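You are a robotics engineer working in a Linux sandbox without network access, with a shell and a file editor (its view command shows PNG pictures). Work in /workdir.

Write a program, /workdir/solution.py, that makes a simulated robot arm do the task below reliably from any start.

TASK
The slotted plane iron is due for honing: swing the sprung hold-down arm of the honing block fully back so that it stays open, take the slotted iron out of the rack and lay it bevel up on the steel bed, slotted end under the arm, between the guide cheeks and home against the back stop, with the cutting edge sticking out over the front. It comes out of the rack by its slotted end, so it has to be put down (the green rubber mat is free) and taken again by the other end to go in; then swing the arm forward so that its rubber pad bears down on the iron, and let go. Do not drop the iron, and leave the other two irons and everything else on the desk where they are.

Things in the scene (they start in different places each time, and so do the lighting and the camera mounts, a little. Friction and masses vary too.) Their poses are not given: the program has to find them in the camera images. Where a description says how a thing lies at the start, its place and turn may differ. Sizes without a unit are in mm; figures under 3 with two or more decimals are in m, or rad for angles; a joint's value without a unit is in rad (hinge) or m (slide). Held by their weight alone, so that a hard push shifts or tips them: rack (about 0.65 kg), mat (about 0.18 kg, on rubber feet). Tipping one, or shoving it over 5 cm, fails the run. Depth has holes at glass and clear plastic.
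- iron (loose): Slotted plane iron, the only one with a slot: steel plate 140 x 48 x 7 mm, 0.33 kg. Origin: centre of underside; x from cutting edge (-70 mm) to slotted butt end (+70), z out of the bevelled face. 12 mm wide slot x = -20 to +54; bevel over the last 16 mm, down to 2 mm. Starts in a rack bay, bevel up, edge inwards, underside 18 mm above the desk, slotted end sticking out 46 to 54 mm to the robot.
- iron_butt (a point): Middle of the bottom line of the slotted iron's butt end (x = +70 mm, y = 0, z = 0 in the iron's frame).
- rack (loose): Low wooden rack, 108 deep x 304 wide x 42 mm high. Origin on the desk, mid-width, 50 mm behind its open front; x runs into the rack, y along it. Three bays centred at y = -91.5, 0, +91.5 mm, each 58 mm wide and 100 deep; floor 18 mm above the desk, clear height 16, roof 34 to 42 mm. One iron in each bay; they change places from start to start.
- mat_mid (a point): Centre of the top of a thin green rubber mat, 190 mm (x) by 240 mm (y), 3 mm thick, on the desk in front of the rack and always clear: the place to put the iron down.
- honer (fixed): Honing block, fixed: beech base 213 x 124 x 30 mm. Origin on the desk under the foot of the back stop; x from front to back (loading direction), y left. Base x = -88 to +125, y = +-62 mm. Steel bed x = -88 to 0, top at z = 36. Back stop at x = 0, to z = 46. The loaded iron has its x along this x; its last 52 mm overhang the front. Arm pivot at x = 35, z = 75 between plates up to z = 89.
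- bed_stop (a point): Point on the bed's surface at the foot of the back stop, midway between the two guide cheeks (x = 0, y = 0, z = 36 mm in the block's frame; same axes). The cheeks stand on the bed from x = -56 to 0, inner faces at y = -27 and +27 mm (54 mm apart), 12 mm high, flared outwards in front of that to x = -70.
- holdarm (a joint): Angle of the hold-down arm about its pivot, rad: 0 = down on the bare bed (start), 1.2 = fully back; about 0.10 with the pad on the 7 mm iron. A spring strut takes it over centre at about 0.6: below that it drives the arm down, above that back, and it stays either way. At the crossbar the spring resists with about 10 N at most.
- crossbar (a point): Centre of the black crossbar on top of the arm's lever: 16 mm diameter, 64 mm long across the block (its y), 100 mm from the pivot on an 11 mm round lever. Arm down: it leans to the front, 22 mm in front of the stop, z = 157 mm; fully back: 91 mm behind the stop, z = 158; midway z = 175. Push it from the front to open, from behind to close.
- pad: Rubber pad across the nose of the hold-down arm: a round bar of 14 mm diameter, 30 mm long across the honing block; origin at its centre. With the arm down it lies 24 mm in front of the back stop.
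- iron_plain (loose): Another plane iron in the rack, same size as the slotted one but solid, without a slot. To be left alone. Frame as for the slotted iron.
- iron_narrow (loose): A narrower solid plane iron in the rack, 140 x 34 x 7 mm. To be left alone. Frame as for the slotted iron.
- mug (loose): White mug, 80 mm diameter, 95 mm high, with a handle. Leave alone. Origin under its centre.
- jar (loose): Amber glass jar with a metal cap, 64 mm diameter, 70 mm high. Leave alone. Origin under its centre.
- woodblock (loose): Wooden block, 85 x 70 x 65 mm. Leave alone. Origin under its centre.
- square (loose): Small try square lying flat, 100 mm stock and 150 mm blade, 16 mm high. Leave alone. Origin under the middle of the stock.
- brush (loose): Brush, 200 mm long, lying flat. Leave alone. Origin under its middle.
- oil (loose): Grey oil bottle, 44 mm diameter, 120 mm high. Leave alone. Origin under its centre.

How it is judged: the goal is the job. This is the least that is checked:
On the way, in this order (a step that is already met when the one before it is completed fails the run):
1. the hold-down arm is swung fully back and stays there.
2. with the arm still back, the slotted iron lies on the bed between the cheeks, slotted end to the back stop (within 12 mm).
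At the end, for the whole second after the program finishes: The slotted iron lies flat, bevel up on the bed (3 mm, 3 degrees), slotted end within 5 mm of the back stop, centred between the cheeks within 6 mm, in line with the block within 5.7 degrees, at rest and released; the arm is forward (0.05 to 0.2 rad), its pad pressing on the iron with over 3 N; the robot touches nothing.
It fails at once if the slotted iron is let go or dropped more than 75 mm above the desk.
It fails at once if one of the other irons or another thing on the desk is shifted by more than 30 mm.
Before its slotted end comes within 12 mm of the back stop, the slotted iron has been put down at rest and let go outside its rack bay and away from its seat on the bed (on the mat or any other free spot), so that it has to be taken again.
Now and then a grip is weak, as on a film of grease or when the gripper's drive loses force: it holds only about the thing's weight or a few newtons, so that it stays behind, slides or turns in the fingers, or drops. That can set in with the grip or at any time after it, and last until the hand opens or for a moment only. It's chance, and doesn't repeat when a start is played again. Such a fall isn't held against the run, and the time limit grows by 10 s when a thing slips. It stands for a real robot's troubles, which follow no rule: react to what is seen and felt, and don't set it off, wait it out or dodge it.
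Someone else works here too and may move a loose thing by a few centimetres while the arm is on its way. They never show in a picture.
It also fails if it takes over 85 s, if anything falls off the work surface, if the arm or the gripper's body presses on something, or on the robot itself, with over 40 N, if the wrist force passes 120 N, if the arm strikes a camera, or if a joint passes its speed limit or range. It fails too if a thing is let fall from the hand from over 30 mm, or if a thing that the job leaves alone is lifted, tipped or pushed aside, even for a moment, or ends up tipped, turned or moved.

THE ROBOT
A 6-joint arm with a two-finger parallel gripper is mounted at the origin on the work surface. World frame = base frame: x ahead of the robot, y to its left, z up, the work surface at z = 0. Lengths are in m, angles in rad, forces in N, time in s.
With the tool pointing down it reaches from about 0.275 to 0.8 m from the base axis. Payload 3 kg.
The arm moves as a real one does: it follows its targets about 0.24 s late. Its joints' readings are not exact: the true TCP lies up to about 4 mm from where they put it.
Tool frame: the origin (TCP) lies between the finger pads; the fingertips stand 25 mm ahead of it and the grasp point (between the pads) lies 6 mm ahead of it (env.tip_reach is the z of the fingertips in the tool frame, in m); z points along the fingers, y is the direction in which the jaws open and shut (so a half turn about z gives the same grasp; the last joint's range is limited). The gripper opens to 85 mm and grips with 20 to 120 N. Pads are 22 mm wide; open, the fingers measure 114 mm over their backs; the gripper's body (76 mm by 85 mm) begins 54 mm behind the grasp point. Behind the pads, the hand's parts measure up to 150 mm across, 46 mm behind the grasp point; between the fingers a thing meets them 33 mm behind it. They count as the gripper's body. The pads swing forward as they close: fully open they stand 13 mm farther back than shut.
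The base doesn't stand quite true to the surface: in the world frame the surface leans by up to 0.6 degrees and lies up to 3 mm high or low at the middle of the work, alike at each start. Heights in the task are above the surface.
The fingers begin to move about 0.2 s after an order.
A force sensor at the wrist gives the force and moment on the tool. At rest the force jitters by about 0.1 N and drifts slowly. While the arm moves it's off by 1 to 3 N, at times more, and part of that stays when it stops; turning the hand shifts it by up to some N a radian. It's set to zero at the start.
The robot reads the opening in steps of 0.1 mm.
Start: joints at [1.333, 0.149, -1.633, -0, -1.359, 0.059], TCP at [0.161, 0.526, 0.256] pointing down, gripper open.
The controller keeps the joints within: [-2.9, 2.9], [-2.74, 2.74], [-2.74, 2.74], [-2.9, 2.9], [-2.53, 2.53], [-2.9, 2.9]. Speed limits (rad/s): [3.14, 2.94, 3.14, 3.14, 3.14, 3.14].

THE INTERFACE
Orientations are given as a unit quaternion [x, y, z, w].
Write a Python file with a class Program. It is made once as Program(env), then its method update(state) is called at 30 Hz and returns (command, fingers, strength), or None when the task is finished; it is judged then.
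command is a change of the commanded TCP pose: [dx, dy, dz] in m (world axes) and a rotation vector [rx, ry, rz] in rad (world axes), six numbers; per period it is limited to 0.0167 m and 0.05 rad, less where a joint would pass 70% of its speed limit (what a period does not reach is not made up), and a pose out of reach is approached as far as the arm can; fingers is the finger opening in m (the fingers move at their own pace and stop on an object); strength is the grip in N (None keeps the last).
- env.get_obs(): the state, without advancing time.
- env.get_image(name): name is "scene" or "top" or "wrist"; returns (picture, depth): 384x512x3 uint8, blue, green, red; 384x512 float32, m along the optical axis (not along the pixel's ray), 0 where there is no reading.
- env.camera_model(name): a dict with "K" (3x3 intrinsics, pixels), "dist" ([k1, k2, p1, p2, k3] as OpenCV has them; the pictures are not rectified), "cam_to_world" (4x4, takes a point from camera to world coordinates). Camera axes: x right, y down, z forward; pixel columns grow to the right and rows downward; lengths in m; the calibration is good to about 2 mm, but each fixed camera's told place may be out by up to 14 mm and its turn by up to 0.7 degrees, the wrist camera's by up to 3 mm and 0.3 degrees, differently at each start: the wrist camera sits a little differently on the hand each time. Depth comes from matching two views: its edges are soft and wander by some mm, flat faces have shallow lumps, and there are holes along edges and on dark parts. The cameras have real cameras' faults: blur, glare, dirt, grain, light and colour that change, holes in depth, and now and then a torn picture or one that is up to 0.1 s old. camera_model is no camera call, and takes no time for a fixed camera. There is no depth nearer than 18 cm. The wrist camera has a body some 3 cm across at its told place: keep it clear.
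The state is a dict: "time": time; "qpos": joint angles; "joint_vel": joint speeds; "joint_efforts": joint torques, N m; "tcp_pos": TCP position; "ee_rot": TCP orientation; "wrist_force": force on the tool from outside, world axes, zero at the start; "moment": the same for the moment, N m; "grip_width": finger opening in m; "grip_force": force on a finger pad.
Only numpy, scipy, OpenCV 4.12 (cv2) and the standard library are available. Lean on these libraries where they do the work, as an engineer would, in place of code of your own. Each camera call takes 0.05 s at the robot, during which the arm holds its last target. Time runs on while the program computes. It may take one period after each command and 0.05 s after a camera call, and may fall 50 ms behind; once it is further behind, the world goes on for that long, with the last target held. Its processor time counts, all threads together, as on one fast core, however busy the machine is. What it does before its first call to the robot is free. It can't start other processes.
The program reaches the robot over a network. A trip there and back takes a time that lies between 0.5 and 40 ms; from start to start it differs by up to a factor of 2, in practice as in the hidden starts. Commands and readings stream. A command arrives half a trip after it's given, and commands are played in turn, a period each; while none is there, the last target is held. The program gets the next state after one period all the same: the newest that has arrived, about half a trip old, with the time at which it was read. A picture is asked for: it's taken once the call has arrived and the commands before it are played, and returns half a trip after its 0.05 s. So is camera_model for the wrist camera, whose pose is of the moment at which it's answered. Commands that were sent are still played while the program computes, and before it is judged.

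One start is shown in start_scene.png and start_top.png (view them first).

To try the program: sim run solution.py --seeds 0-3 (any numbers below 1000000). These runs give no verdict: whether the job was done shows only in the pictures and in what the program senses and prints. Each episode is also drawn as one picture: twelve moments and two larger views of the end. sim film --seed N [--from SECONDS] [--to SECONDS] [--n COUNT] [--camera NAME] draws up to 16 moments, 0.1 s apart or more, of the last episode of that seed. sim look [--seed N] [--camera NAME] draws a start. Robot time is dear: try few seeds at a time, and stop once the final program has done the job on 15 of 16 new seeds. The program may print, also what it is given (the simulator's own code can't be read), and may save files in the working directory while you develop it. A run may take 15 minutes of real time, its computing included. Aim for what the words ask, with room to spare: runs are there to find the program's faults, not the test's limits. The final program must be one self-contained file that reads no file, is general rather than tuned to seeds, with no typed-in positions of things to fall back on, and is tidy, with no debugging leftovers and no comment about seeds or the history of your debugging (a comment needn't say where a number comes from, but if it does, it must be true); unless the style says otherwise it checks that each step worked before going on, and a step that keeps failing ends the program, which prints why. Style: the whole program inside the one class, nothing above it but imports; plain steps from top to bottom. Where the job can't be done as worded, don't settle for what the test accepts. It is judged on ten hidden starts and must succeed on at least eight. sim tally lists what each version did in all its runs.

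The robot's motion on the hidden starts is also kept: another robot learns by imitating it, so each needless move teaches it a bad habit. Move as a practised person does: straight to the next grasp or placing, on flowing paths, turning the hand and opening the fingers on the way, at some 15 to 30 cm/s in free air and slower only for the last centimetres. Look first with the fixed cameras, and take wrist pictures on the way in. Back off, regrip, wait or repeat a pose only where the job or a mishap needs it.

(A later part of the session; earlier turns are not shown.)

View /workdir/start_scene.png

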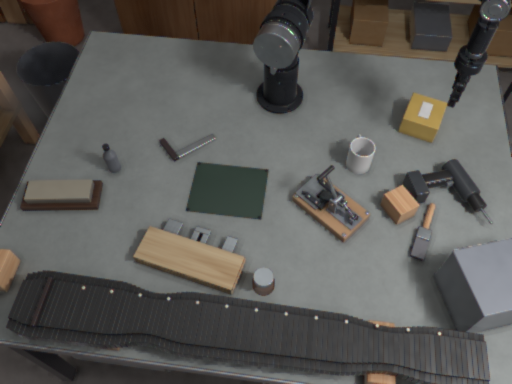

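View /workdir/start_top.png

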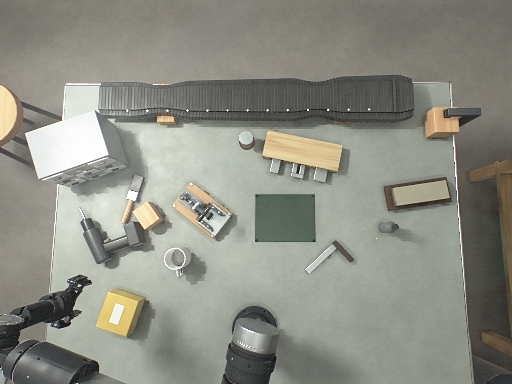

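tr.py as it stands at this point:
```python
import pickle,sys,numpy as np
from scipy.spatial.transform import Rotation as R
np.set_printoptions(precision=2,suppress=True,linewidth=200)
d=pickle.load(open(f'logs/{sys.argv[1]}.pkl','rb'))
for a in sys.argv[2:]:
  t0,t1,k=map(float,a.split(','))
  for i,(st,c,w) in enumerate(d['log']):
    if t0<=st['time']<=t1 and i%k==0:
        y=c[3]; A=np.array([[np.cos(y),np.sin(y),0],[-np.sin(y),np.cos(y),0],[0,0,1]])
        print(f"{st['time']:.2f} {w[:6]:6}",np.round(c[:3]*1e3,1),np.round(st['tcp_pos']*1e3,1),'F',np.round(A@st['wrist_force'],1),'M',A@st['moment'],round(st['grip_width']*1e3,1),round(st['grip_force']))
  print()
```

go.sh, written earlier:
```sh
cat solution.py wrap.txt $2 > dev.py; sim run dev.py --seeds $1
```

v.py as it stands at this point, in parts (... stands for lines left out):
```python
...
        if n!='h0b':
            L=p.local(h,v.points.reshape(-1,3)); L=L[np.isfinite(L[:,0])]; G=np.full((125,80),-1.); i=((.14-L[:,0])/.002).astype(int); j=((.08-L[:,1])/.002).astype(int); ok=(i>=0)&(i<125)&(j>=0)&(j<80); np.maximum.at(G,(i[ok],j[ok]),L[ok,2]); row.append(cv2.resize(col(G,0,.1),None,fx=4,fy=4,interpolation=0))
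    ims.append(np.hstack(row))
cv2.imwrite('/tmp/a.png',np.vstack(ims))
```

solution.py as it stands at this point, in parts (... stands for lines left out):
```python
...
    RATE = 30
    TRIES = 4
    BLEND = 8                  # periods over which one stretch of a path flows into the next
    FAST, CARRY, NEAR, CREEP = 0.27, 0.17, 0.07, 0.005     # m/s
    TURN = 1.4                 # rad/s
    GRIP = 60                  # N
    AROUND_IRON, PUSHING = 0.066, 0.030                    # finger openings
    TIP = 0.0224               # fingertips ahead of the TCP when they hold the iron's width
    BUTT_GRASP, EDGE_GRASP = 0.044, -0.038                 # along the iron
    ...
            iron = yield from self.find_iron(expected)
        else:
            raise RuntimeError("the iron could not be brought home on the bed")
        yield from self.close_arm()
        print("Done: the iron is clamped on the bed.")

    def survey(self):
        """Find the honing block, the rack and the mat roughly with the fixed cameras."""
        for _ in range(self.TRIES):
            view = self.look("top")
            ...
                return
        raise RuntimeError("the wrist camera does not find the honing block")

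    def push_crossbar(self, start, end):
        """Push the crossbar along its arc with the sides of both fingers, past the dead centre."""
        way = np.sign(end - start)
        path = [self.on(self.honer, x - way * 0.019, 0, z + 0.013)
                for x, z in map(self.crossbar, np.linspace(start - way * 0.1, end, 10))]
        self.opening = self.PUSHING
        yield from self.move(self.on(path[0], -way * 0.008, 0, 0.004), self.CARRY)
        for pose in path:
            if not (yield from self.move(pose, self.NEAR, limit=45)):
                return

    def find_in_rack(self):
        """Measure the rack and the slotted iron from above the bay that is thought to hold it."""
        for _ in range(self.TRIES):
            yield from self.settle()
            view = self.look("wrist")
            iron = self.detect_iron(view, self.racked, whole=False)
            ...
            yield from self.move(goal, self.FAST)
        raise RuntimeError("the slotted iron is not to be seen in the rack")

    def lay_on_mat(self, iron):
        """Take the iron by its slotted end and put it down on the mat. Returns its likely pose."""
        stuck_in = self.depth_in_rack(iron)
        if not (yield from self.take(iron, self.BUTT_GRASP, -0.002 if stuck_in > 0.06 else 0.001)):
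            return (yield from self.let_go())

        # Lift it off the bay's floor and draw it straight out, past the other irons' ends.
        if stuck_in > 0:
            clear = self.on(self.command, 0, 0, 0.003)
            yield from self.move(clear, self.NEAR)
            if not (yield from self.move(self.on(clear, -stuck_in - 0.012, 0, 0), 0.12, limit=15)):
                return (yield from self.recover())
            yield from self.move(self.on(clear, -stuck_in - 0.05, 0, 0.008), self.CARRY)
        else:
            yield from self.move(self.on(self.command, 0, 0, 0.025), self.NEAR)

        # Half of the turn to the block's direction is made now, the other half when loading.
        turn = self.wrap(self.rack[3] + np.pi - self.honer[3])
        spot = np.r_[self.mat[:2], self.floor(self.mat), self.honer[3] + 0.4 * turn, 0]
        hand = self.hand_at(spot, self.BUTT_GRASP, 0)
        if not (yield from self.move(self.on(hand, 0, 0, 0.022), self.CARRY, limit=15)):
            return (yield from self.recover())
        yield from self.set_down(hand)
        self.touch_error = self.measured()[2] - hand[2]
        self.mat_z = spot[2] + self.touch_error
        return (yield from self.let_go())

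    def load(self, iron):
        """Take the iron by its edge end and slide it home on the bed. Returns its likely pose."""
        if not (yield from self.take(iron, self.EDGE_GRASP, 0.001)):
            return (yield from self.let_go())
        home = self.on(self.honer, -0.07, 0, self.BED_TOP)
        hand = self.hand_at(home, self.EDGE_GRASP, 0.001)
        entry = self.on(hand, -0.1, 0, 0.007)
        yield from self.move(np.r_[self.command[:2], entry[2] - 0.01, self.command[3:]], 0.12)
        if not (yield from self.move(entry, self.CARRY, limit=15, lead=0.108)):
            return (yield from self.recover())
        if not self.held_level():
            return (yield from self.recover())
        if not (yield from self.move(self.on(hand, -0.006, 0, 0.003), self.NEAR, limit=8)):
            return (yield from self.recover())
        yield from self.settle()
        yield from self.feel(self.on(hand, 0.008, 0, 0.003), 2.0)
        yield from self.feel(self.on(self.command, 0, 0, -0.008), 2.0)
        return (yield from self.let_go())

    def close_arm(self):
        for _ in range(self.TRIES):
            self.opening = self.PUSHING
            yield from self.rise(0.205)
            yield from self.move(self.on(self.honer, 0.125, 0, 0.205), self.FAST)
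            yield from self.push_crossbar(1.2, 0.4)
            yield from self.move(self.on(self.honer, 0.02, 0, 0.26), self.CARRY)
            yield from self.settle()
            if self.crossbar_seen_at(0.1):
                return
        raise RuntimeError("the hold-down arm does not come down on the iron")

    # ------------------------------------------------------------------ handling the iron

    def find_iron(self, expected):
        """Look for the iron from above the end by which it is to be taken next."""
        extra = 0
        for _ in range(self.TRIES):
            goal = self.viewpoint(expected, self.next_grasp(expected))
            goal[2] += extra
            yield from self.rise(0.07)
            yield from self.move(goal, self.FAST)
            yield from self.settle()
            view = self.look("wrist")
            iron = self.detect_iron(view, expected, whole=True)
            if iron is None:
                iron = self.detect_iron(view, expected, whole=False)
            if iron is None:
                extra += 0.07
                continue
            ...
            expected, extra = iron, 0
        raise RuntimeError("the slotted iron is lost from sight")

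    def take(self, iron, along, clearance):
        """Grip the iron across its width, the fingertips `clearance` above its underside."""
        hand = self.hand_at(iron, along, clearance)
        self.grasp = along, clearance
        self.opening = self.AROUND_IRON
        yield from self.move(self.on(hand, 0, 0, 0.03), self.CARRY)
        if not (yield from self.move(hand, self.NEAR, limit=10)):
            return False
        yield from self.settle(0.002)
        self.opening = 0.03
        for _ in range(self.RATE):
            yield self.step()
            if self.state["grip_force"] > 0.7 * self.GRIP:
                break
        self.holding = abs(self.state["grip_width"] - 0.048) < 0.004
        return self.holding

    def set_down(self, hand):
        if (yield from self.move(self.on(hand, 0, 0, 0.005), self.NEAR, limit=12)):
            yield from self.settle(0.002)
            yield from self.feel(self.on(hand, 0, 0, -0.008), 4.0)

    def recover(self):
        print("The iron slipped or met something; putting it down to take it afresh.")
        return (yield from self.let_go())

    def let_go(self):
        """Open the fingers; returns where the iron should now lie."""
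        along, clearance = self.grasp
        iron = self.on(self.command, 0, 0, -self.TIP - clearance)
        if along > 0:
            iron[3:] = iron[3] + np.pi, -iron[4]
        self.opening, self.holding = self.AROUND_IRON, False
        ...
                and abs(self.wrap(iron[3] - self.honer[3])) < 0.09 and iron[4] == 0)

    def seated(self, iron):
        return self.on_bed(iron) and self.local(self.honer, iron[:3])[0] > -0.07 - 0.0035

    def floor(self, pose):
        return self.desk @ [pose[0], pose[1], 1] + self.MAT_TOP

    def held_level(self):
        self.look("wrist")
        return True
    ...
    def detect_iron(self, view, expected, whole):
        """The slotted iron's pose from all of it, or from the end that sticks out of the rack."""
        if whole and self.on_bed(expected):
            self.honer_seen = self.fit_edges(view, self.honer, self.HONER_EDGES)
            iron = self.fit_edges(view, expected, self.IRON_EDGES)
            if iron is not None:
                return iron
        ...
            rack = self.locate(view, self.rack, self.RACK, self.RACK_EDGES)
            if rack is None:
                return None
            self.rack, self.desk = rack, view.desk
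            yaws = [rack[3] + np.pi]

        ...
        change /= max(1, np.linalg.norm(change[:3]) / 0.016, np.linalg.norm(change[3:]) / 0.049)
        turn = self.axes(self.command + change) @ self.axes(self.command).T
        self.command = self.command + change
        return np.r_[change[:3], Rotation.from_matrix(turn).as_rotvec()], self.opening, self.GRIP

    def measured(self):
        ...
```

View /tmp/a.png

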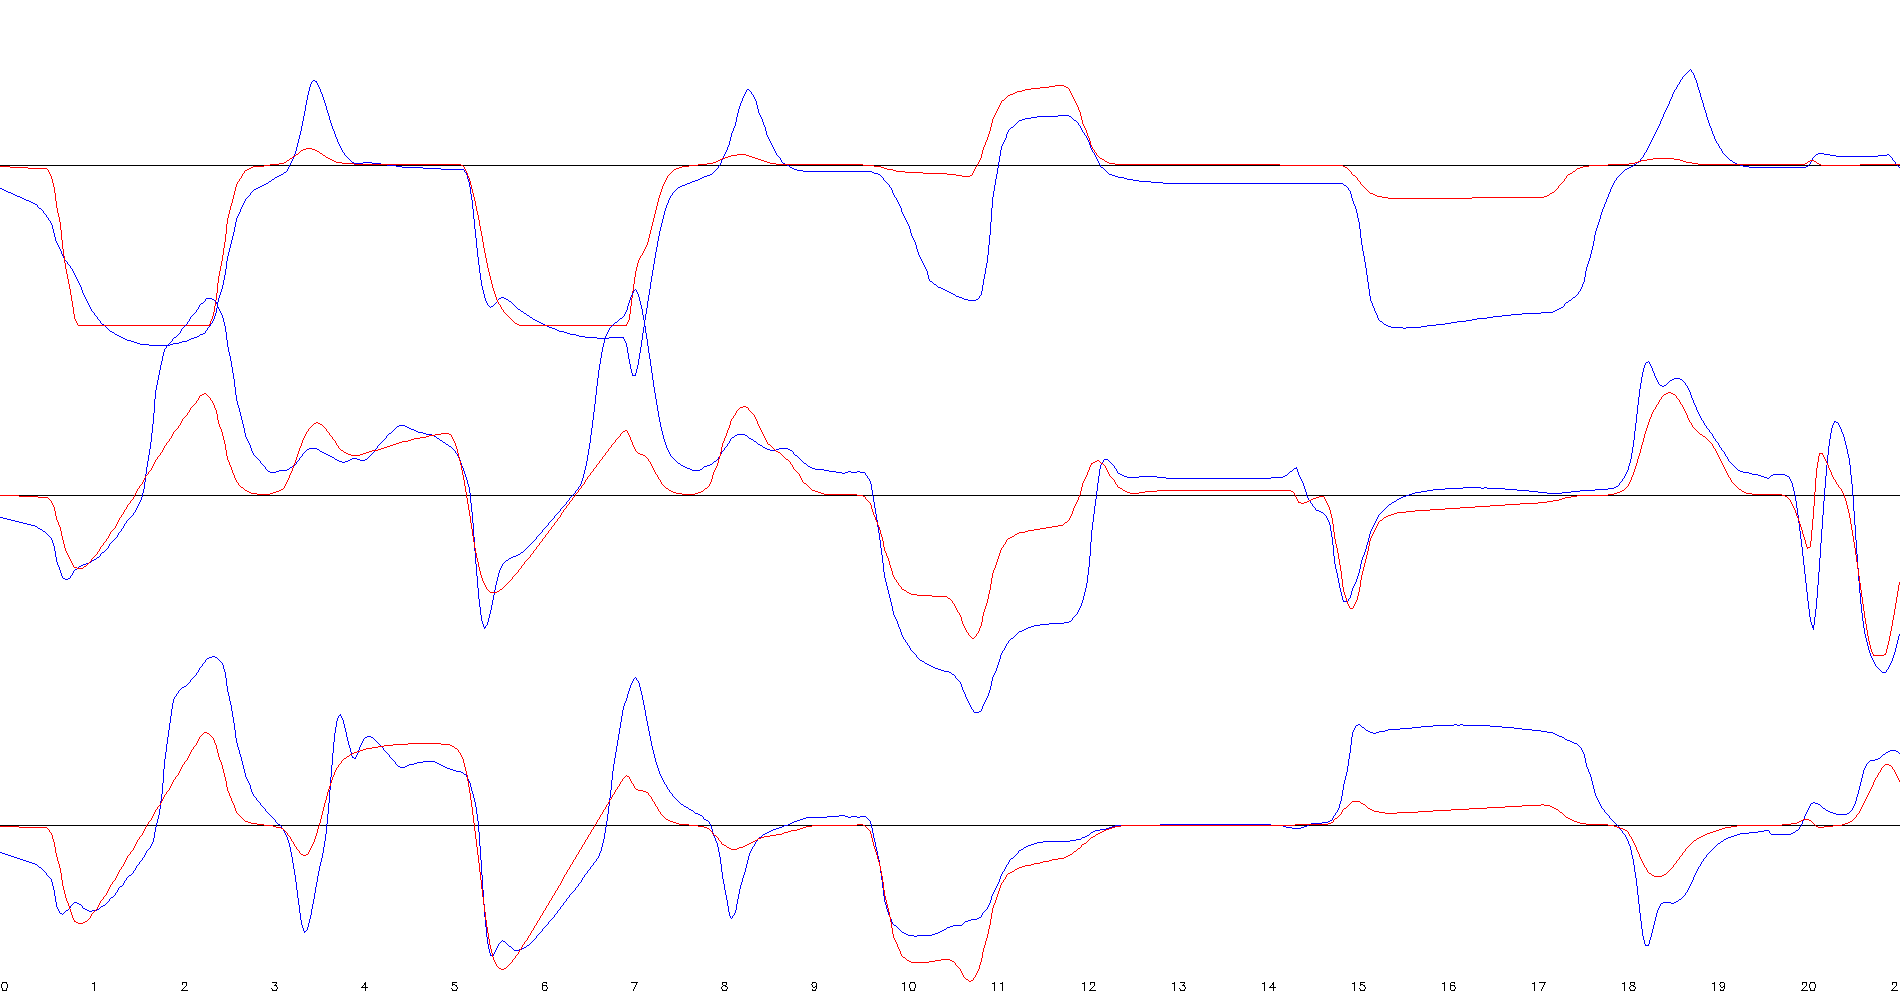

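```bash
cd /workdir; python3 - <<'E'
s=open('solution.py').read()
def rep(a,b,new):
    global s
    i=s.index(a); j=s.index(b,i); s=s[:i]+new+s[j:]
s=s.replace("    GRIP = 60                  # N\n","    CLOSING, GRIP = 30, 60     # N: while the pads swing forward onto the iron, and to carry it\n")
s=s.replace("FAST, CARRY, NEAR, CREEP = 0.27, 0.17, 0.07, 0.005","FAST, CARRY, NEAR, CREEP = 0.27, 0.18, 0.08, 0.006")
rep("    def push_crossbar","    def find_in_rack",'''    def push_crossbar(self, start, end):
        """Push the crossbar along its arc with the sides of both fingers, past the dead centre."""
        way = np.sign(end - start)
        path = []
        for angle in np.linspace(start - way * 0.1, end, 10):
            x, z = self.crossbar(angle)
            rolled = 0.008 * abs(angle - start)       # the bar turns against the fingers
            path.append(self.on(self.honer, x - way * 0.019, 0, z + 0.011 + rolled))
        self.opening = self.PUSHING
        yield from self.move(self.on(path[0], -way * 0.008, 0, 0.004), self.CARRY)
        for pose in path:
            if not (yield from self.move(pose, self.NEAR, limit=30)):
                return

''')
rep("    def lay_on_mat","    # ------------------------------------------------------------------ handling",'''    def lay_on_mat(self, iron):
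        """Take the iron by its slotted end and put it down on the mat. Returns its likely pose."""
        inside = self.depth_in_rack(iron)
        if not (yield from self.take(iron, self.BUTT_GRASP, -0.0015 if inside > 0.06 else 0.001)):
            return (yield from self.let_go())

        # Lift it off the bay's floor and draw it straight out, past the other irons' ends.
        if inside > -0.05:
            clear = self.on(self.command, 0, 0, 0.0065 if inside > 0.06 else 0.003)
            clear[2], clear[4] = max(clear[2], self.rack[2] + 0.0225 + self.TIP), 0
            yield from self.move(clear, self.NEAR)
            out = self.on(clear, -max(inside, 0) - 0.012, 0, 0)
            if not (yield from self.move(out, 0.13, limit=15, straight=True)):
                return (yield from self.let_go())
            yield from self.move(self.on(out, -0.035, 0, 0.008), self.CARRY)
        else:
            yield from self.move(self.on(self.command, 0, 0, 0.025), self.NEAR)
        if not self.held_level():
            return (yield from self.put_down_here())

        # Part of the turn to the block's direction is made now, the rest when loading.
        turn = (self.rack[3] + np.pi - self.honer[3]) % (2 * np.pi)
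        spot = np.r_[self.mat, self.rack[2] + self.MAT_TOP, self.honer[3] + 0.4 * turn, 0]
        hand = self.hand_at(spot, *self.grasp)
        hand[2] = spot[2] + self.TIP
        if not (yield from self.move(self.on(hand, 0, 0, 0.022), self.CARRY, limit=15)):
            return (yield from self.put_down_here())
        yield from self.set_down(hand)
        return (yield from self.let_go())

    def load(self, iron):
        """Take the iron by its edge end and slide it home on the bed. Returns its likely pose."""
        if not (yield from self.take(iron, self.EDGE_GRASP, 0.001)):
            return (yield from self.let_go())
        home = self.hand_at(self.on(self.honer, -0.07, 0, self.BED_TOP), *self.grasp)

        # Bring the slotted end before the bed and see that the iron has not turned in the fingers.
        entry = self.on(home, -0.1, 0, 0.006)
        if self.on_bed(iron):
            yield from self.move(self.on(self.command, 0, 0, 0.005), self.NEAR)
        else:
            lift = max(0.012, self.honer[2] + 0.032 - self.on(iron, 0.07, 0, 0)[2])
            yield from self.move(self.command + [0, 0, lift, 0, 0], self.CARRY)
            if not (yield from self.move(entry, self.CARRY, limit=15, lead=0.07 - self.EDGE_GRASP)):
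                return (yield from self.put_down_here())
            yield from self.settle(0.02)
            if not self.held_level():
                return (yield from self.put_down_here())

        # Slide in just above the bed, feel for the back stop, and lower it.
        if not (yield from self.move(self.on(home, -0.004, 0, 0.003), self.NEAR, 10, True)):
            if self.state["grip_width"] < self.EMPTY:
                return (yield from self.let_go())
            yield from self.move(entry, self.NEAR)
            return (yield from self.put_down_here())
        yield from self.settle(0.003)
        yield from self.feel(self.on(home, 0.008, 0, 0.002), 2.0)
        yield from self.feel(self.on(self.command, 0, 0, -0.007), 2.0)
        return (yield from self.let_go())

    def close_arm(self):
        for _ in range(self.TRIES):
            self.opening = self.PUSHING
            yield from self.rise(0.205)
            yield from self.move(self.on(self.honer, 0.125, 0, 0.205), self.FAST)
            yield from self.push_crossbar(1.2, 0.45)
            yield from self.move(self.on(self.honer, 0.02, 0, 0.215), self.CARRY)
            yield from self.move(self.on(self.honer, -0.1, 0, 0.235), self.FAST)
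            yield from self.settle()
            if self.crossbar_seen_at(0.1):
                return
        raise RuntimeError("the hold-down arm does not come down on the iron")

''')
s=s.replace('''        yield from self.close_arm()
''','''        yield from self.close_arm()
        if not any(self.seated(self.detect_iron(self.look("wrist"), iron, whole=True))
                   for _ in range(self.TRIES)):
            raise RuntimeError("the iron is not home after the arm came down")
''')
s=s.replace("        return self.on_bed(iron) and self.local(self.honer, iron[:3])[0] > -0.07 - 0.0035","        return (iron is not None and self.on_bed(iron)\n                and self.local(self.honer, iron[:3])[0] > -0.07 - 0.0035)")
s=s.replace("    AROUND_IRON, PUSHING = 0.066, 0.030                    # finger openings","    AROUND_IRON, EMPTY, PUSHING = 0.066, 0.042, 0.030      # finger openings")
rep("    def take(","    def let_go",'''    def take(self, iron, along, clearance):
        """Grip the iron across its width, the fingertips `clearance` above its underside."""
        self.grasp = along, clearance
        hand = self.hand_at(iron, along, clearance)
        self.opening = self.AROUND_IRON
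        yield from self.move(self.on(hand, 0, 0, 0.03), self.FAST)
        if not (yield from self.move(hand, self.NEAR, limit=10)):
            return False
        yield from self.settle(0.004)
        self.opening = 0.03
        for _ in range(self.RATE):
            yield self.step()
            if self.state["grip_force"] > 0.7 * self.CLOSING:
                break
        self.holding = self.EMPTY < self.state["grip_width"] < 0.052
        return self.holding

    def set_down(self, hand):
        if (yield from self.move(self.on(hand, 0, 0, 0.003), self.NEAR, limit=12)):
            yield from self.settle(0.003)
            yield from self.feel(self.on(hand, 0, 0, -0.008), 4.5)

    def put_down_here(self):
        print("The iron slipped or met something; it will be taken afresh.")
        if self.state["grip_width"] > self.EMPTY:
            hand = self.trail[-1].copy()
            hand[2] = self.rack[2] + self.MAT_TOP + self.TIP
            yield from self.set_down(hand)
        return (yield from self.let_go())

''')
rep("    def floor(","    def held_level","")
s=s.replace("self.rack, self.desk = rack, view.desk","self.rack = rack")
s=s.replace("            self.honer_seen = self.fit_edges(view, self.honer, self.HONER_EDGES)\n","")
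rep("    def move(","    def rise",'''    def move(self, goal, speed, limit=None, straight=False, lead=0.0):
        """Head for a pose, flowing on from the last move; the point `lead` ahead of the hand takes
        the direct line. `straight` steers out the arm's drift across the hand's x axis.
        Returns False, halted, if something resists with `limit` newtons or the iron is lost."""
        start, end = self.on(self.trail[-1], lead, 0, 0), self.on(goal, lead, 0, 0)
        way = goal[:3] - self.trail[-1][:3]
        seconds = max(np.linalg.norm(way) / speed, np.linalg.norm(end[3:] - start[3:]) / self.TURN)
        way *= [1, 1, 0] if np.hypot(*way[:2]) > abs(way[2]) else [0, 0, 1]
        way /= np.linalg.norm(way) + 1e-9
        rest, trim = self.state["wrist_force"], 0.0
        for pose in np.linspace(start, end, int(np.ceil(seconds * self.RATE)) + 1)[1:]:
            if straight:
                drift = self.local(goal, self.state["tcp_pos"])[1]
                trim -= np.clip(drift, -0.003, 0.003) / (0.5 * self.RATE)
            yield self.step(self.on(pose, -lead, trim, 0))
            if limit and ((rest - self.state["wrist_force"]) @ way > limit
                          or self.holding and self.state["grip_width"] < self.EMPTY):
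                yield from self.halt(self.measured())
                return False
        self.trail[-1] = goal.copy()
        return True

''')
s=s.replace("        return np.r_[change[:3], Rotation.from_matrix(turn).as_rotvec()], self.opening, self.GRIP","        return (np.r_[change[:3], Rotation.from_matrix(turn).as_rotvec()], self.opening,\n                self.GRIP if self.holding else self.CLOSING)")
open('solution.py','w').write(s)
E
sed -i 's/load recover/load put_down_here/' wrap.txt; rm logs/*; sh go.sh 0-2
```

```text
seed 0: ran (31.27 s, 0.06 s of it while the program computed)
  peaks (forces smoothed over 0.04 s; joint_speed as a share of its limit): {'wrist_N': 40.92, 'joint_speed': 0.49}
  printed:
      0.0-  2.8 measure_honer None [566.6, 260.5, -5.1, 28.9, 0.0] mount [ 2.  -0.9  1.8]
      2.8-  4.5 push_crossbar None F16 
      6.4-  6.4 crossbar_seen_at True 
      6.4-  7.2 find_in_rack [618.8, -204.3, 16.7, 169.3, 0.0] rack [662.7, -120.8, -1.7, -10.7, 0.0]
      7.2-  8.7 take True [575.9, -196.0, 38.7, -10.7, 0.1] w 47.0 f 33
      9.9-  9.9 held_level True 
     11.8- 12.6 feel True F5 [424.1, -74.3, 24.5, -94.9, 0.1] inhoner [-286.4 -224.4   29.6]
      7.2- 12.9 lay_on_mat [420.2, -118.4, 4.2, 85.0, -0.0] F16 
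     12.9- 16.1 find_iron [418.8, -113.6, 1.7, 83.1, 0.0] F6 inhoner [-310.1 -256.3    6.8]
     16.1- 17.7 take True [414.9, -151.2, 26.3, 83.1, 0.1] w 46.9 f 29
     20.2- 20.2 held_level True 
     21.9- 23.4 feel True [474.5, 209.9, 57.2, 28.9, 0.0] inhoner [-105.1    0.2   62.3]
     23.4- 24.3 feel True F12 [474.6, 210.0, 56.1, 28.9, -0.1] inhoner [-105.     0.2   61.2]
     16.1- 24.6 load [507.4, 227.9, 33.3, 28.9, 0.0] F44 
     24.6- 25.9 find_iron [505.9, 229.2, 33.3, 30.0, 0.0] F4 inhoner [-68.3   1.9  38.4]
     26.8- 28.4 push_crossbar None F10 
     29.8- 29.8 crossbar_seen_at True 
     25.9- 29.8 close_arm None F10 
    Done: the iron is clamped on the bed.
    log 34342_12452
seed 1: ran (20.7 s, 0.13 s of it while the program computed)
  peaks (forces smoothed over 0.04 s; joint_speed as a share of its limit): {'wrist_N': 17.37, 'joint_speed': 0.46}
  printed:
      0.0-  3.3 measure_honer None [604.4, 123.7, -2.7, 55.6, 0.0] mount [2.3 2.2 0.1]
      3.3-  5.0 push_crossbar None F18 
      6.2-  6.2 crossbar_seen_at True 
      6.2-  7.3 find_in_rack [674.7, -106.2, 16.8, 148.9, 0.0] rack [653.5, -200.5, -0.1, -31.1, 0.0]
      7.3-  8.8 take True [637.3, -83.3, 38.7, -31.1, 0.1] w 46.8 f 35
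      9.9-  9.9 held_level True 
     11.5- 12.4 feel True F6 [416.1, -75.4, 25.1, -87.0, 0.1] inhoner [-270.6   42.7   27.8]
      7.3- 12.8 lay_on_mat [418.2, -119.3, 4.8, 92.9, -0.0] F18 
       no iron {'whole': True} ()
       no iron {'whole': False} ()
       no iron {'whole': True} ()
       no iron {'whole': False} ()
       no iron {'whole': True} ()
       no iron {'whole': False} ()
    Stopped: the slotted iron is lost from sight
    log 31607_12599
seed 2: ran (30.83 s, 0.06 s of it while the program computed)
  peaks (forces smoothed over 0.04 s; joint_speed as a share of its limit): {'wrist_N': 37.39, 'joint_speed': 0.46}
  printed:
      0.0-  2.6 measure_honer None [492.5, 256.4, -4.6, 30.7, 0.0] mount [ 3.2 -0.2 -0.6]
      2.6-  4.3 push_crossbar None F19 
      6.0-  6.0 crossbar_seen_at True 
      6.0-  6.8 find_in_rack [580.7, -136.9, 16.5, 172.2, 0.0] rack [611.7, -141.7, -1.6, -7.8, 0.0]
      6.8-  8.3 take True [537.4, -130.8, 38.4, -7.8, 0.1] w 46.9 f 31
      9.4-  9.4 held_level True 
     11.3- 12.1 feel True F5 [422.0, -77.7, 24.6, -92.7, 0.1] inhoner [-231.2 -251.3   29.2]
      6.8- 12.4 lay_on_mat [419.9, -122.0, 4.3, 87.3, -0.0] F13 
     12.4- 15.6 find_iron [420.6, -116.2, 2.2, 85.9, 0.0] inhoner [-252.1 -283.6    6.8]
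     15.6- 17.2 take True [418.1, -153.8, 26.6, 85.9, 0.1] w 46.9 f 29
     19.7- 19.7 held_level True 
     21.5- 23.0 feel True F3 [402.1, 203.2, 57.6, 30.8, -0.0] inhoner [-104.8    0.5   62.2]
     23.0- 23.9 feel True F12 [402.6, 202.8, 56.6, 30.7, -0.1] inhoner [-1.047e+02 -1.000e-01  6.120e+01]
     15.6- 24.2 load [434.6, 222.0, 33.9, 30.7, 0.0] F42 
     24.2- 25.5 find_iron [433.6, 221.5, 33.9, 32.1, 0.0] F4 inhoner [-68.4   0.1  38.5]
     26.4- 28.0 push_crossbar None F9 
     29.4- 29.4 crossbar_seen_at True 
     25.5- 29.4 close_arm None F9 
    Done: the iron is clamped on the bed.
    log 33457_12740
seed 0 drawn, picture: /workdir/pics/film_15_0.png
seed 1 drawn, picture: /workdir/pics/film_15_1.png
seed 2 drawn, picture: /workdir/pics/film_15_2.png
3 run
```

View /workdir/pics/film_15_0.png

```bash
cd /workdir; python3 tr.py 34342_12452 8.6,10.4,3 20,24.8,3; cat > pv.py <<'E'
import pickle,sys,cv2,numpy as np
ims=[]
for tag in sys.argv[2:]:
    d=pickle.load(open(f'logs/{tag}.pkl','rb'))
    for n,(im,dep),st,w,g in d['pics']:
        if n=='wrist' and any(w.startswith(x) for x in sys.argv[1].split(',')):
            im=im.copy(); cv2.putText(im,f"{tag} {w} {st['time']:.1f}",(5,15),0,.5,(0,0,255)); ims.append(im)
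while len(ims)%4: ims.append(ims[0]*0)
cv2.imwrite('/tmp/a.png',np.vstack([np.hstack(ims[i:i+4]) for i in range(0,len(ims),4)]))
E
python3 pv.py held,find_iron 34342_12452 31607_12599 33457_12740
```

View /tmp/a.png

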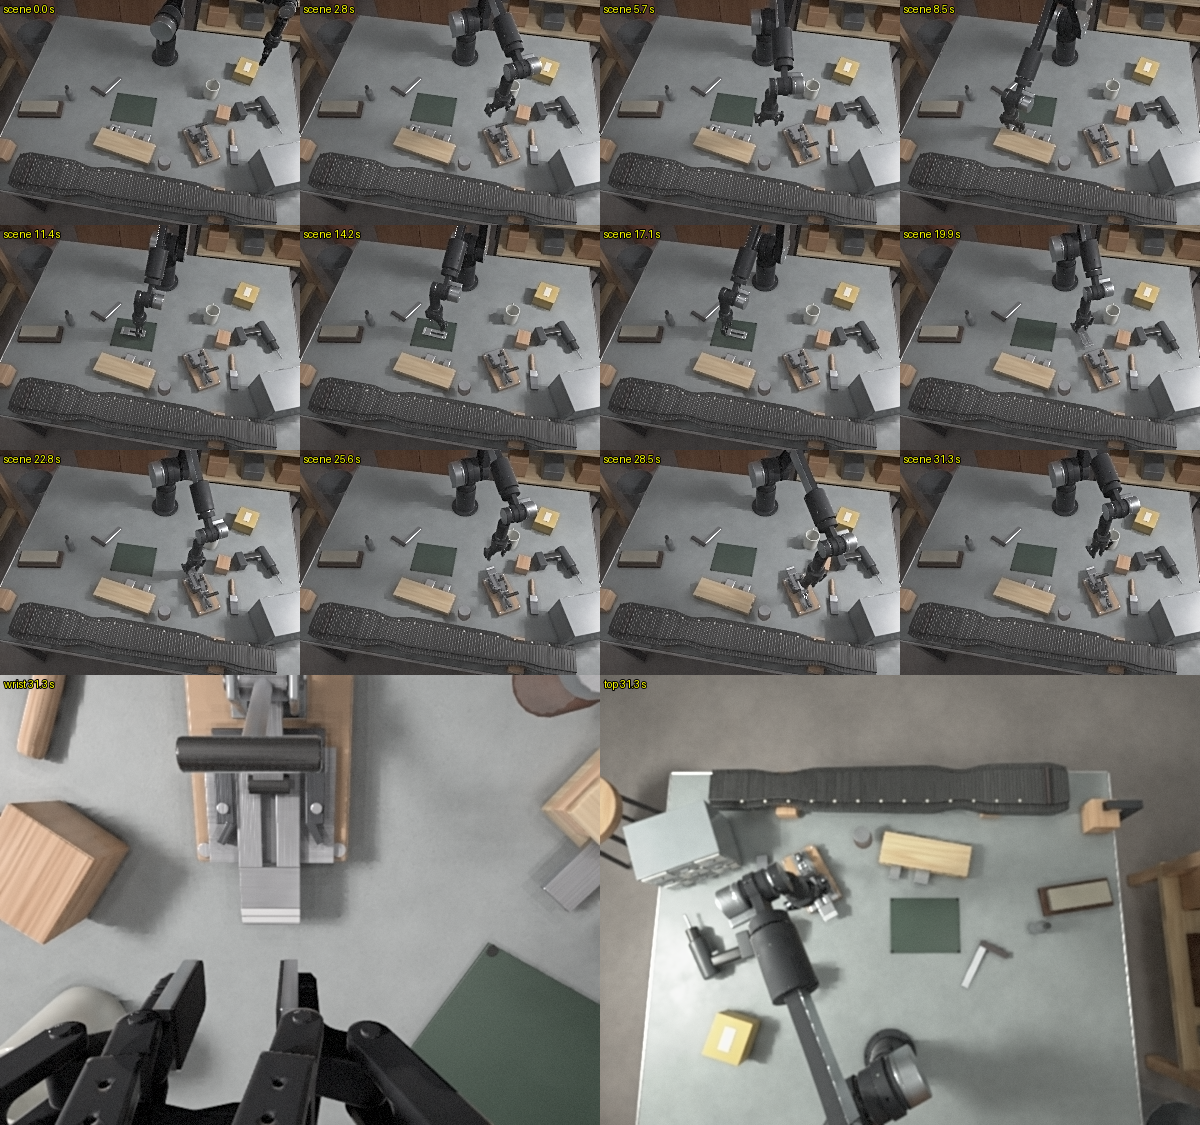

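```text
8.64 take   [ 575.5 -196.1   37.6] [ 575.8 -196.    38.8] F [ 2.7 -2.6 -0.1] M [-0.07 -0.1  -0.03] 61.3 0
8.74 lay_on [ 575.5 -196.1   37.9] [ 575.9 -196.    38.7] F [ 1.1 -7.   5.4] M [-0.74  0.18  0.  ] 47.0 33
8.84 lay_on [ 575.  -196.    40.1] [ 575.9 -196.    38.7] F [ 2.2 -2.3 12.3] M [-0.09 -0.2  -0.01] 46.0 65
8.94 lay_on [ 570.4 -195.2   42.5] [ 575.9 -196.    38.7] F [ 2.4 -2.1 12.2] M [-0.05 -0.2  -0.  ] 46.0 65
9.04 lay_on [ 561.2 -193.5   44.1] [ 575.9 -196.    38.7] F [ 2.4 -2.  12.5] M [-0.04 -0.23  0.  ] 46.0 65
9.14 lay_on [ 548.9 -191.2   44.1] [ 574.5 -195.6   38.6] F [ 8.7 -2.5 12.6] M [-0.13 -1.35 -0.03] 46.0 65
9.24 lay_on [ 536.6 -188.9   44.1] [ 567.6 -193.7   38.8] F [ 6.2 -2.4  6.3] M [-0.14 -0.87 -0.03] 46.0 64
9.34 lay_on [ 524.2 -186.7   44.1] [ 557.6 -190.8   38.9] F [ 5.4 -2.3  3.6] M [-0.15 -0.66 -0.02] 46.0 64
9.44 lay_on [ 511.9 -184.7   44.1] [ 546.3 -187.6   38.9] F [ 4.1 -2.3  2.4] M [-0.16 -0.49 -0.03] 46.0 64
9.54 lay_on [ 499.5 -182.8   44.1] [ 534.5 -184.3   39. ] F [ 4.1 -2.7 -0.3] M [-0.21 -0.41 -0.06] 46.0 64
9.64 lay_on [ 487.1 -181.1   44.1] [ 522.8 -181.4   39.2] F [ 5.4 -5.6 -0.1] M [-0.63 -0.46 -0.23] 46.0 64
9.74 lay_on [ 473.7 -177.8   45.1] [ 510.3 -179.    39.2] F [ 3.5 -2.8 -0.9] M [-0.18 -0.32 -0.04] 46.0 64
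9.84 lay_on [ 458.4 -174.3   47.6] [ 497.8 -176.9   39.3] F [ 3.4 -2.3 -0.8] M [-0.12 -0.3  -0.02] 46.0 64
10.03 lay_on [ 445.5 -169.3   50.3] [ 473.1 -172.    40.6] F [ 1.8 -1.5 -4.2] M [-0.08  0.11 -0.03] 46.0 64
10.12 lay_on [ 438.1 -162.5   51.4] [ 463.2 -170.2   42.7] F [ 3.1 -1.6 -3.9] M [-0.07  0.02 -0.04] 46.0 64
10.22 lay_on [ 436.1 -153.8   51. ] [ 454.4 -168.9   46.2] F [ 2.5 -1.9 -2.8] M [-0.12 -0.01 -0.03] 46.0 64
10.32 lay_on [ 434.7 -144.8   50.4] [ 445.2 -166.1   48.8] F [ 3.7 -1.4 -3. ] M [-0.1   0.03 -0.03] 46.0 64

20.01 load   [384.4 160.1  60.3] [381.7 150.7  59.1] F [ 1.4 -1.1 -3.5] M [-0.    0.06 -0.01] 45.7 62
20.11 load   [384.4 160.1  60.3] [381.5 155.8  59.3] F [ 1.1 -2.  -3.2] M [-0.03  0.1  -0.01] 45.7 62
20.29 load   [385.3 160.6  60.3] [383.2 159.3  60.3] F [ 1.1 -1.8 -3.1] M [-0.06  0.09 -0.01] 45.7 62
20.39 load   [388.7 162.5  60.2] [383.7 159.9  60.5] F [ 0.9 -1.9 -3. ] M [-0.06  0.1  -0.02] 45.7 62
20.49 load   [394.6 165.7  60. ] [384.4 160.4  60.6] F [ 0.6 -1.8 -3.3] M [-0.07  0.11 -0.02] 45.7 62
20.59 load   [401.5 169.5  59.7] [386.5 161.7  60.7] F [ 1.  -2.  -3.3] M [-0.05  0.13 -0.02] 45.7 62
20.69 load   [408.3 173.2  59.5] [390.8 164.1  60.8] F [ 1.1 -1.9 -3.3] M [-0.06  0.12 -0.02] 45.7 62
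20.79 load   [415.2 176.8  59.2] [396.5 167.3  60.6] F [ 0.6 -2.  -3.1] M [-0.06  0.1  -0.02] 45.7 62
20.89 load   [422.1 180.5  59. ] [402.9 170.8  60.3] F [ 0.9 -2.2 -3.3] M [-0.06  0.1  -0.01] 45.7 62
20.99 load   [428.9 184.2  58.7] [409.5 174.4  59.9] F [ 0.6 -2.  -3.1] M [-0.06  0.1  -0.02] 45.7 62
21.09 load   [435.8 187.9  58.5] [416.2 178.   59.7] F [ 1.3 -2.1 -3.2] M [-0.06  0.1  -0.01] 45.7 62
21.19 load   [442.6 191.6  58.3] [423.  181.6  59.5] F [ 1.2 -2.  -2.8] M [-0.06  0.09 -0.02] 45.7 62
21.29 load   [449.5 195.3  58. ] [430.  185.   59.3] F [ 1.2 -1.4 -3.2] M [-0.06  0.1  -0.02] 45.7 62
21.39 load   [456.3 199.   57.8] [436.9 188.7  59.1] F [ 0.9 -1.4 -3.2] M [-0.07  0.1  -0.01] 45.7 62
21.49 load   [462.7 202.8  57.5] [443.7 192.3  58.8] F [ 0.6 -1.6 -3.4] M [-0.06  0.09 -0.02] 45.7 62
21.59 load   [466.9 205.3  57.4] [450.6 196.1  58.6] F [ 1.  -1.5 -3.2] M [-0.06  0.09 -0.01] 45.7 62
21.69 load   [468.5 206.4  57.3] [457.2 199.8  58.3] F [ 0.9 -1.5 -2.9] M [-0.06  0.07 -0.01] 45.7 62
21.79 load   [468.5 206.4  57.3] [462.6 202.9  58. ] F [ 1.5 -1.4 -2.9] M [-0.06  0.07 -0.01] 45.7 62
21.89 load   [468.5 206.4  57.3] [465.9 204.9  57.7] F [ 1.1 -1.9 -3.2] M [-0.06  0.07 -0.01] 45.7 62
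21.99 feel   [468.9 206.6  57.3] [467.3 205.9  57.6] F [ 1.1 -1.8 -3. ] M [-0.06  0.09 -0.01] 45.7 62
22.09 feel   [469.4 206.9  57.2] [467.9 206.3  57.7] F [ 1.  -1.7 -3. ] M [-0.06  0.09 -0.01] 45.7 62
22.19 feel   [469.9 207.2  57.2] [468.4 206.6  57.9] F [ 1.1 -1.7 -3.2] M [-0.06  0.1  -0.01] 45.7 62
22.29 feel   [470.5 207.5  57.1] [469.  206.9  57.9] F [ 0.9 -1.7 -3.2] M [-0.05  0.1  -0.02] 45.7 62
22.39 feel   [471.  207.8  57.1] [469.5 207.2  57.8] F [ 1.  -1.6 -3.2] M [-0.06  0.09 -0.02] 45.7 62
22.49 feel   [471.5 208.1  57. ] [470.1 207.5  57.7] F [ 0.9 -1.6 -3.2] M [-0.06  0.09 -0.02] 45.7 62
22.59 feel   [472.1 208.4  57. ] [470.6 207.8  57.7] F [ 0.9 -1.7 -2.9] M [-0.06  0.09 -0.02] 45.7 62
22.69 feel   [472.6 208.7  56.9] [471.1 208.1  57.6] F [ 0.9 -1.8 -3. ] M [-0.06  0.1  -0.01] 45.7 62
22.79 feel   [473.1 209.   56.9] [471.7 208.4  57.6] F [ 1.1 -1.7 -3.2] M [-0.06  0.09 -0.02] 45.7 62
22.89 feel   [473.7 209.3  56.8] [472.2 208.7  57.5] F [ 1.3 -1.6 -3. ] M [-0.05  0.09 -0.02] 45.7 62
22.99 feel   [474.2 209.6  56.8] [472.8 209.   57.5] F [ 0.9 -1.6 -3.1] M [-0.06  0.1  -0.02] 45.7 62
23.09 feel   [474.7 209.9  56.7] [473.3 209.2  57.4] F [ 0.9 -1.8 -3. ] M [-0.07  0.09 -0.01] 45.7 62
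23.19 feel   [475.3 210.2  56.7] [473.8 209.5  57.4] F [ 0.8 -1.7 -3.1] M [-0.06  0.1  -0.01] 45.7 62
23.29 feel   [475.8 210.5  56.6] [474.4 209.8  57.3] F [ 1.  -1.6 -3. ] M [-0.06  0.1  -0.01] 45.7 62
23.39 feel   [474.1 209.5  56.6] [474.5 209.9  57.1] F [-1.3 -1.3 -2.9] M [-0.01  0.51 -0.03] 45.7 62
23.49 feel   [474.1 209.5  55.9] [474.5 209.9  56.9] F [-1.4 -1.3 -2.6] M [-0.    0.55 -0.02] 45.7 62
23.59 feel   [474.1 209.5  55.3] [474.5 210.   56.9] F [-1.4 -1.4 -2.6] M [-0.    0.52 -0.02] 45.7 62
23.69 feel   [474.1 209.5  54.7] [474.5 209.9  56.9] F [-1.6 -1.4 -2.7] M [-0.    0.52 -0.03] 45.7 62
23.79 feel   [474.1 209.5  54. ] [474.5 209.9  56.9] F [-1.6 -1.3 -2.7] M [ 0.    0.53 -0.03] 45.7 62
23.89 feel   [474.1 209.5  53.4] [474.5 209.9  56.9] F [-1.5 -1.4 -2.8] M [-0.01  0.53 -0.02] 45.7 62
23.99 feel   [474.1 209.5  52.8] [474.6 210.   56.9] F [-6.1 -0.9 -2.6] M [ 0.09  1.39 -0.03] 45.7 62
24.09 feel   [474.1 209.5  52.1] [474.6 210.   56.9] F [-8.5 -0.7 -2.7] M [ 0.12  1.85 -0.03] 45.7 62
24.19 feel   [474.1 209.5  51.5] [474.6 210.   56.4] F [-9.2 -0.6 -1.8] M [ 0.14  1.93 -0.03] 45.7 62
24.29 load   [474.1 209.5  56.7] [474.6 210.   56. ] F [-10.7  -0.1   9.8] M [-0.03  2.18 -0.06] 45.7 63
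24.39 load   [474.1 209.5  56.7] [474.6 210.   56. ] F [-10.8  -0.1  10.4] M [-0.05  2.2  -0.06] 45.7 63
24.49 load   [474.1 209.5  56.7] [474.6 210.   55.9] F [-9.  -1.5  3.3] M [-0.13  1.88 -0.05] 46.3 47
24.59 find_i [474.1 209.5  59.2] [474.9 210.2  56. ] F [ 1.2 -1.4  0.6] M [-0.03 -0.03 -0.02] 60.0 0
24.69 find_i [474.1 209.5  70.9] [474.9 210.2  56. ] F [ 1.  -1.5  0.1] M [-0.04 -0.04 -0.02] 66.0 0
24.79 find_i [474.1 209.5  92.8] [475.3 210.3  56.8] F [ 0.4 -1.7 -0.5] M [-0.05 -0.02 -0.01] 66.0 0
```

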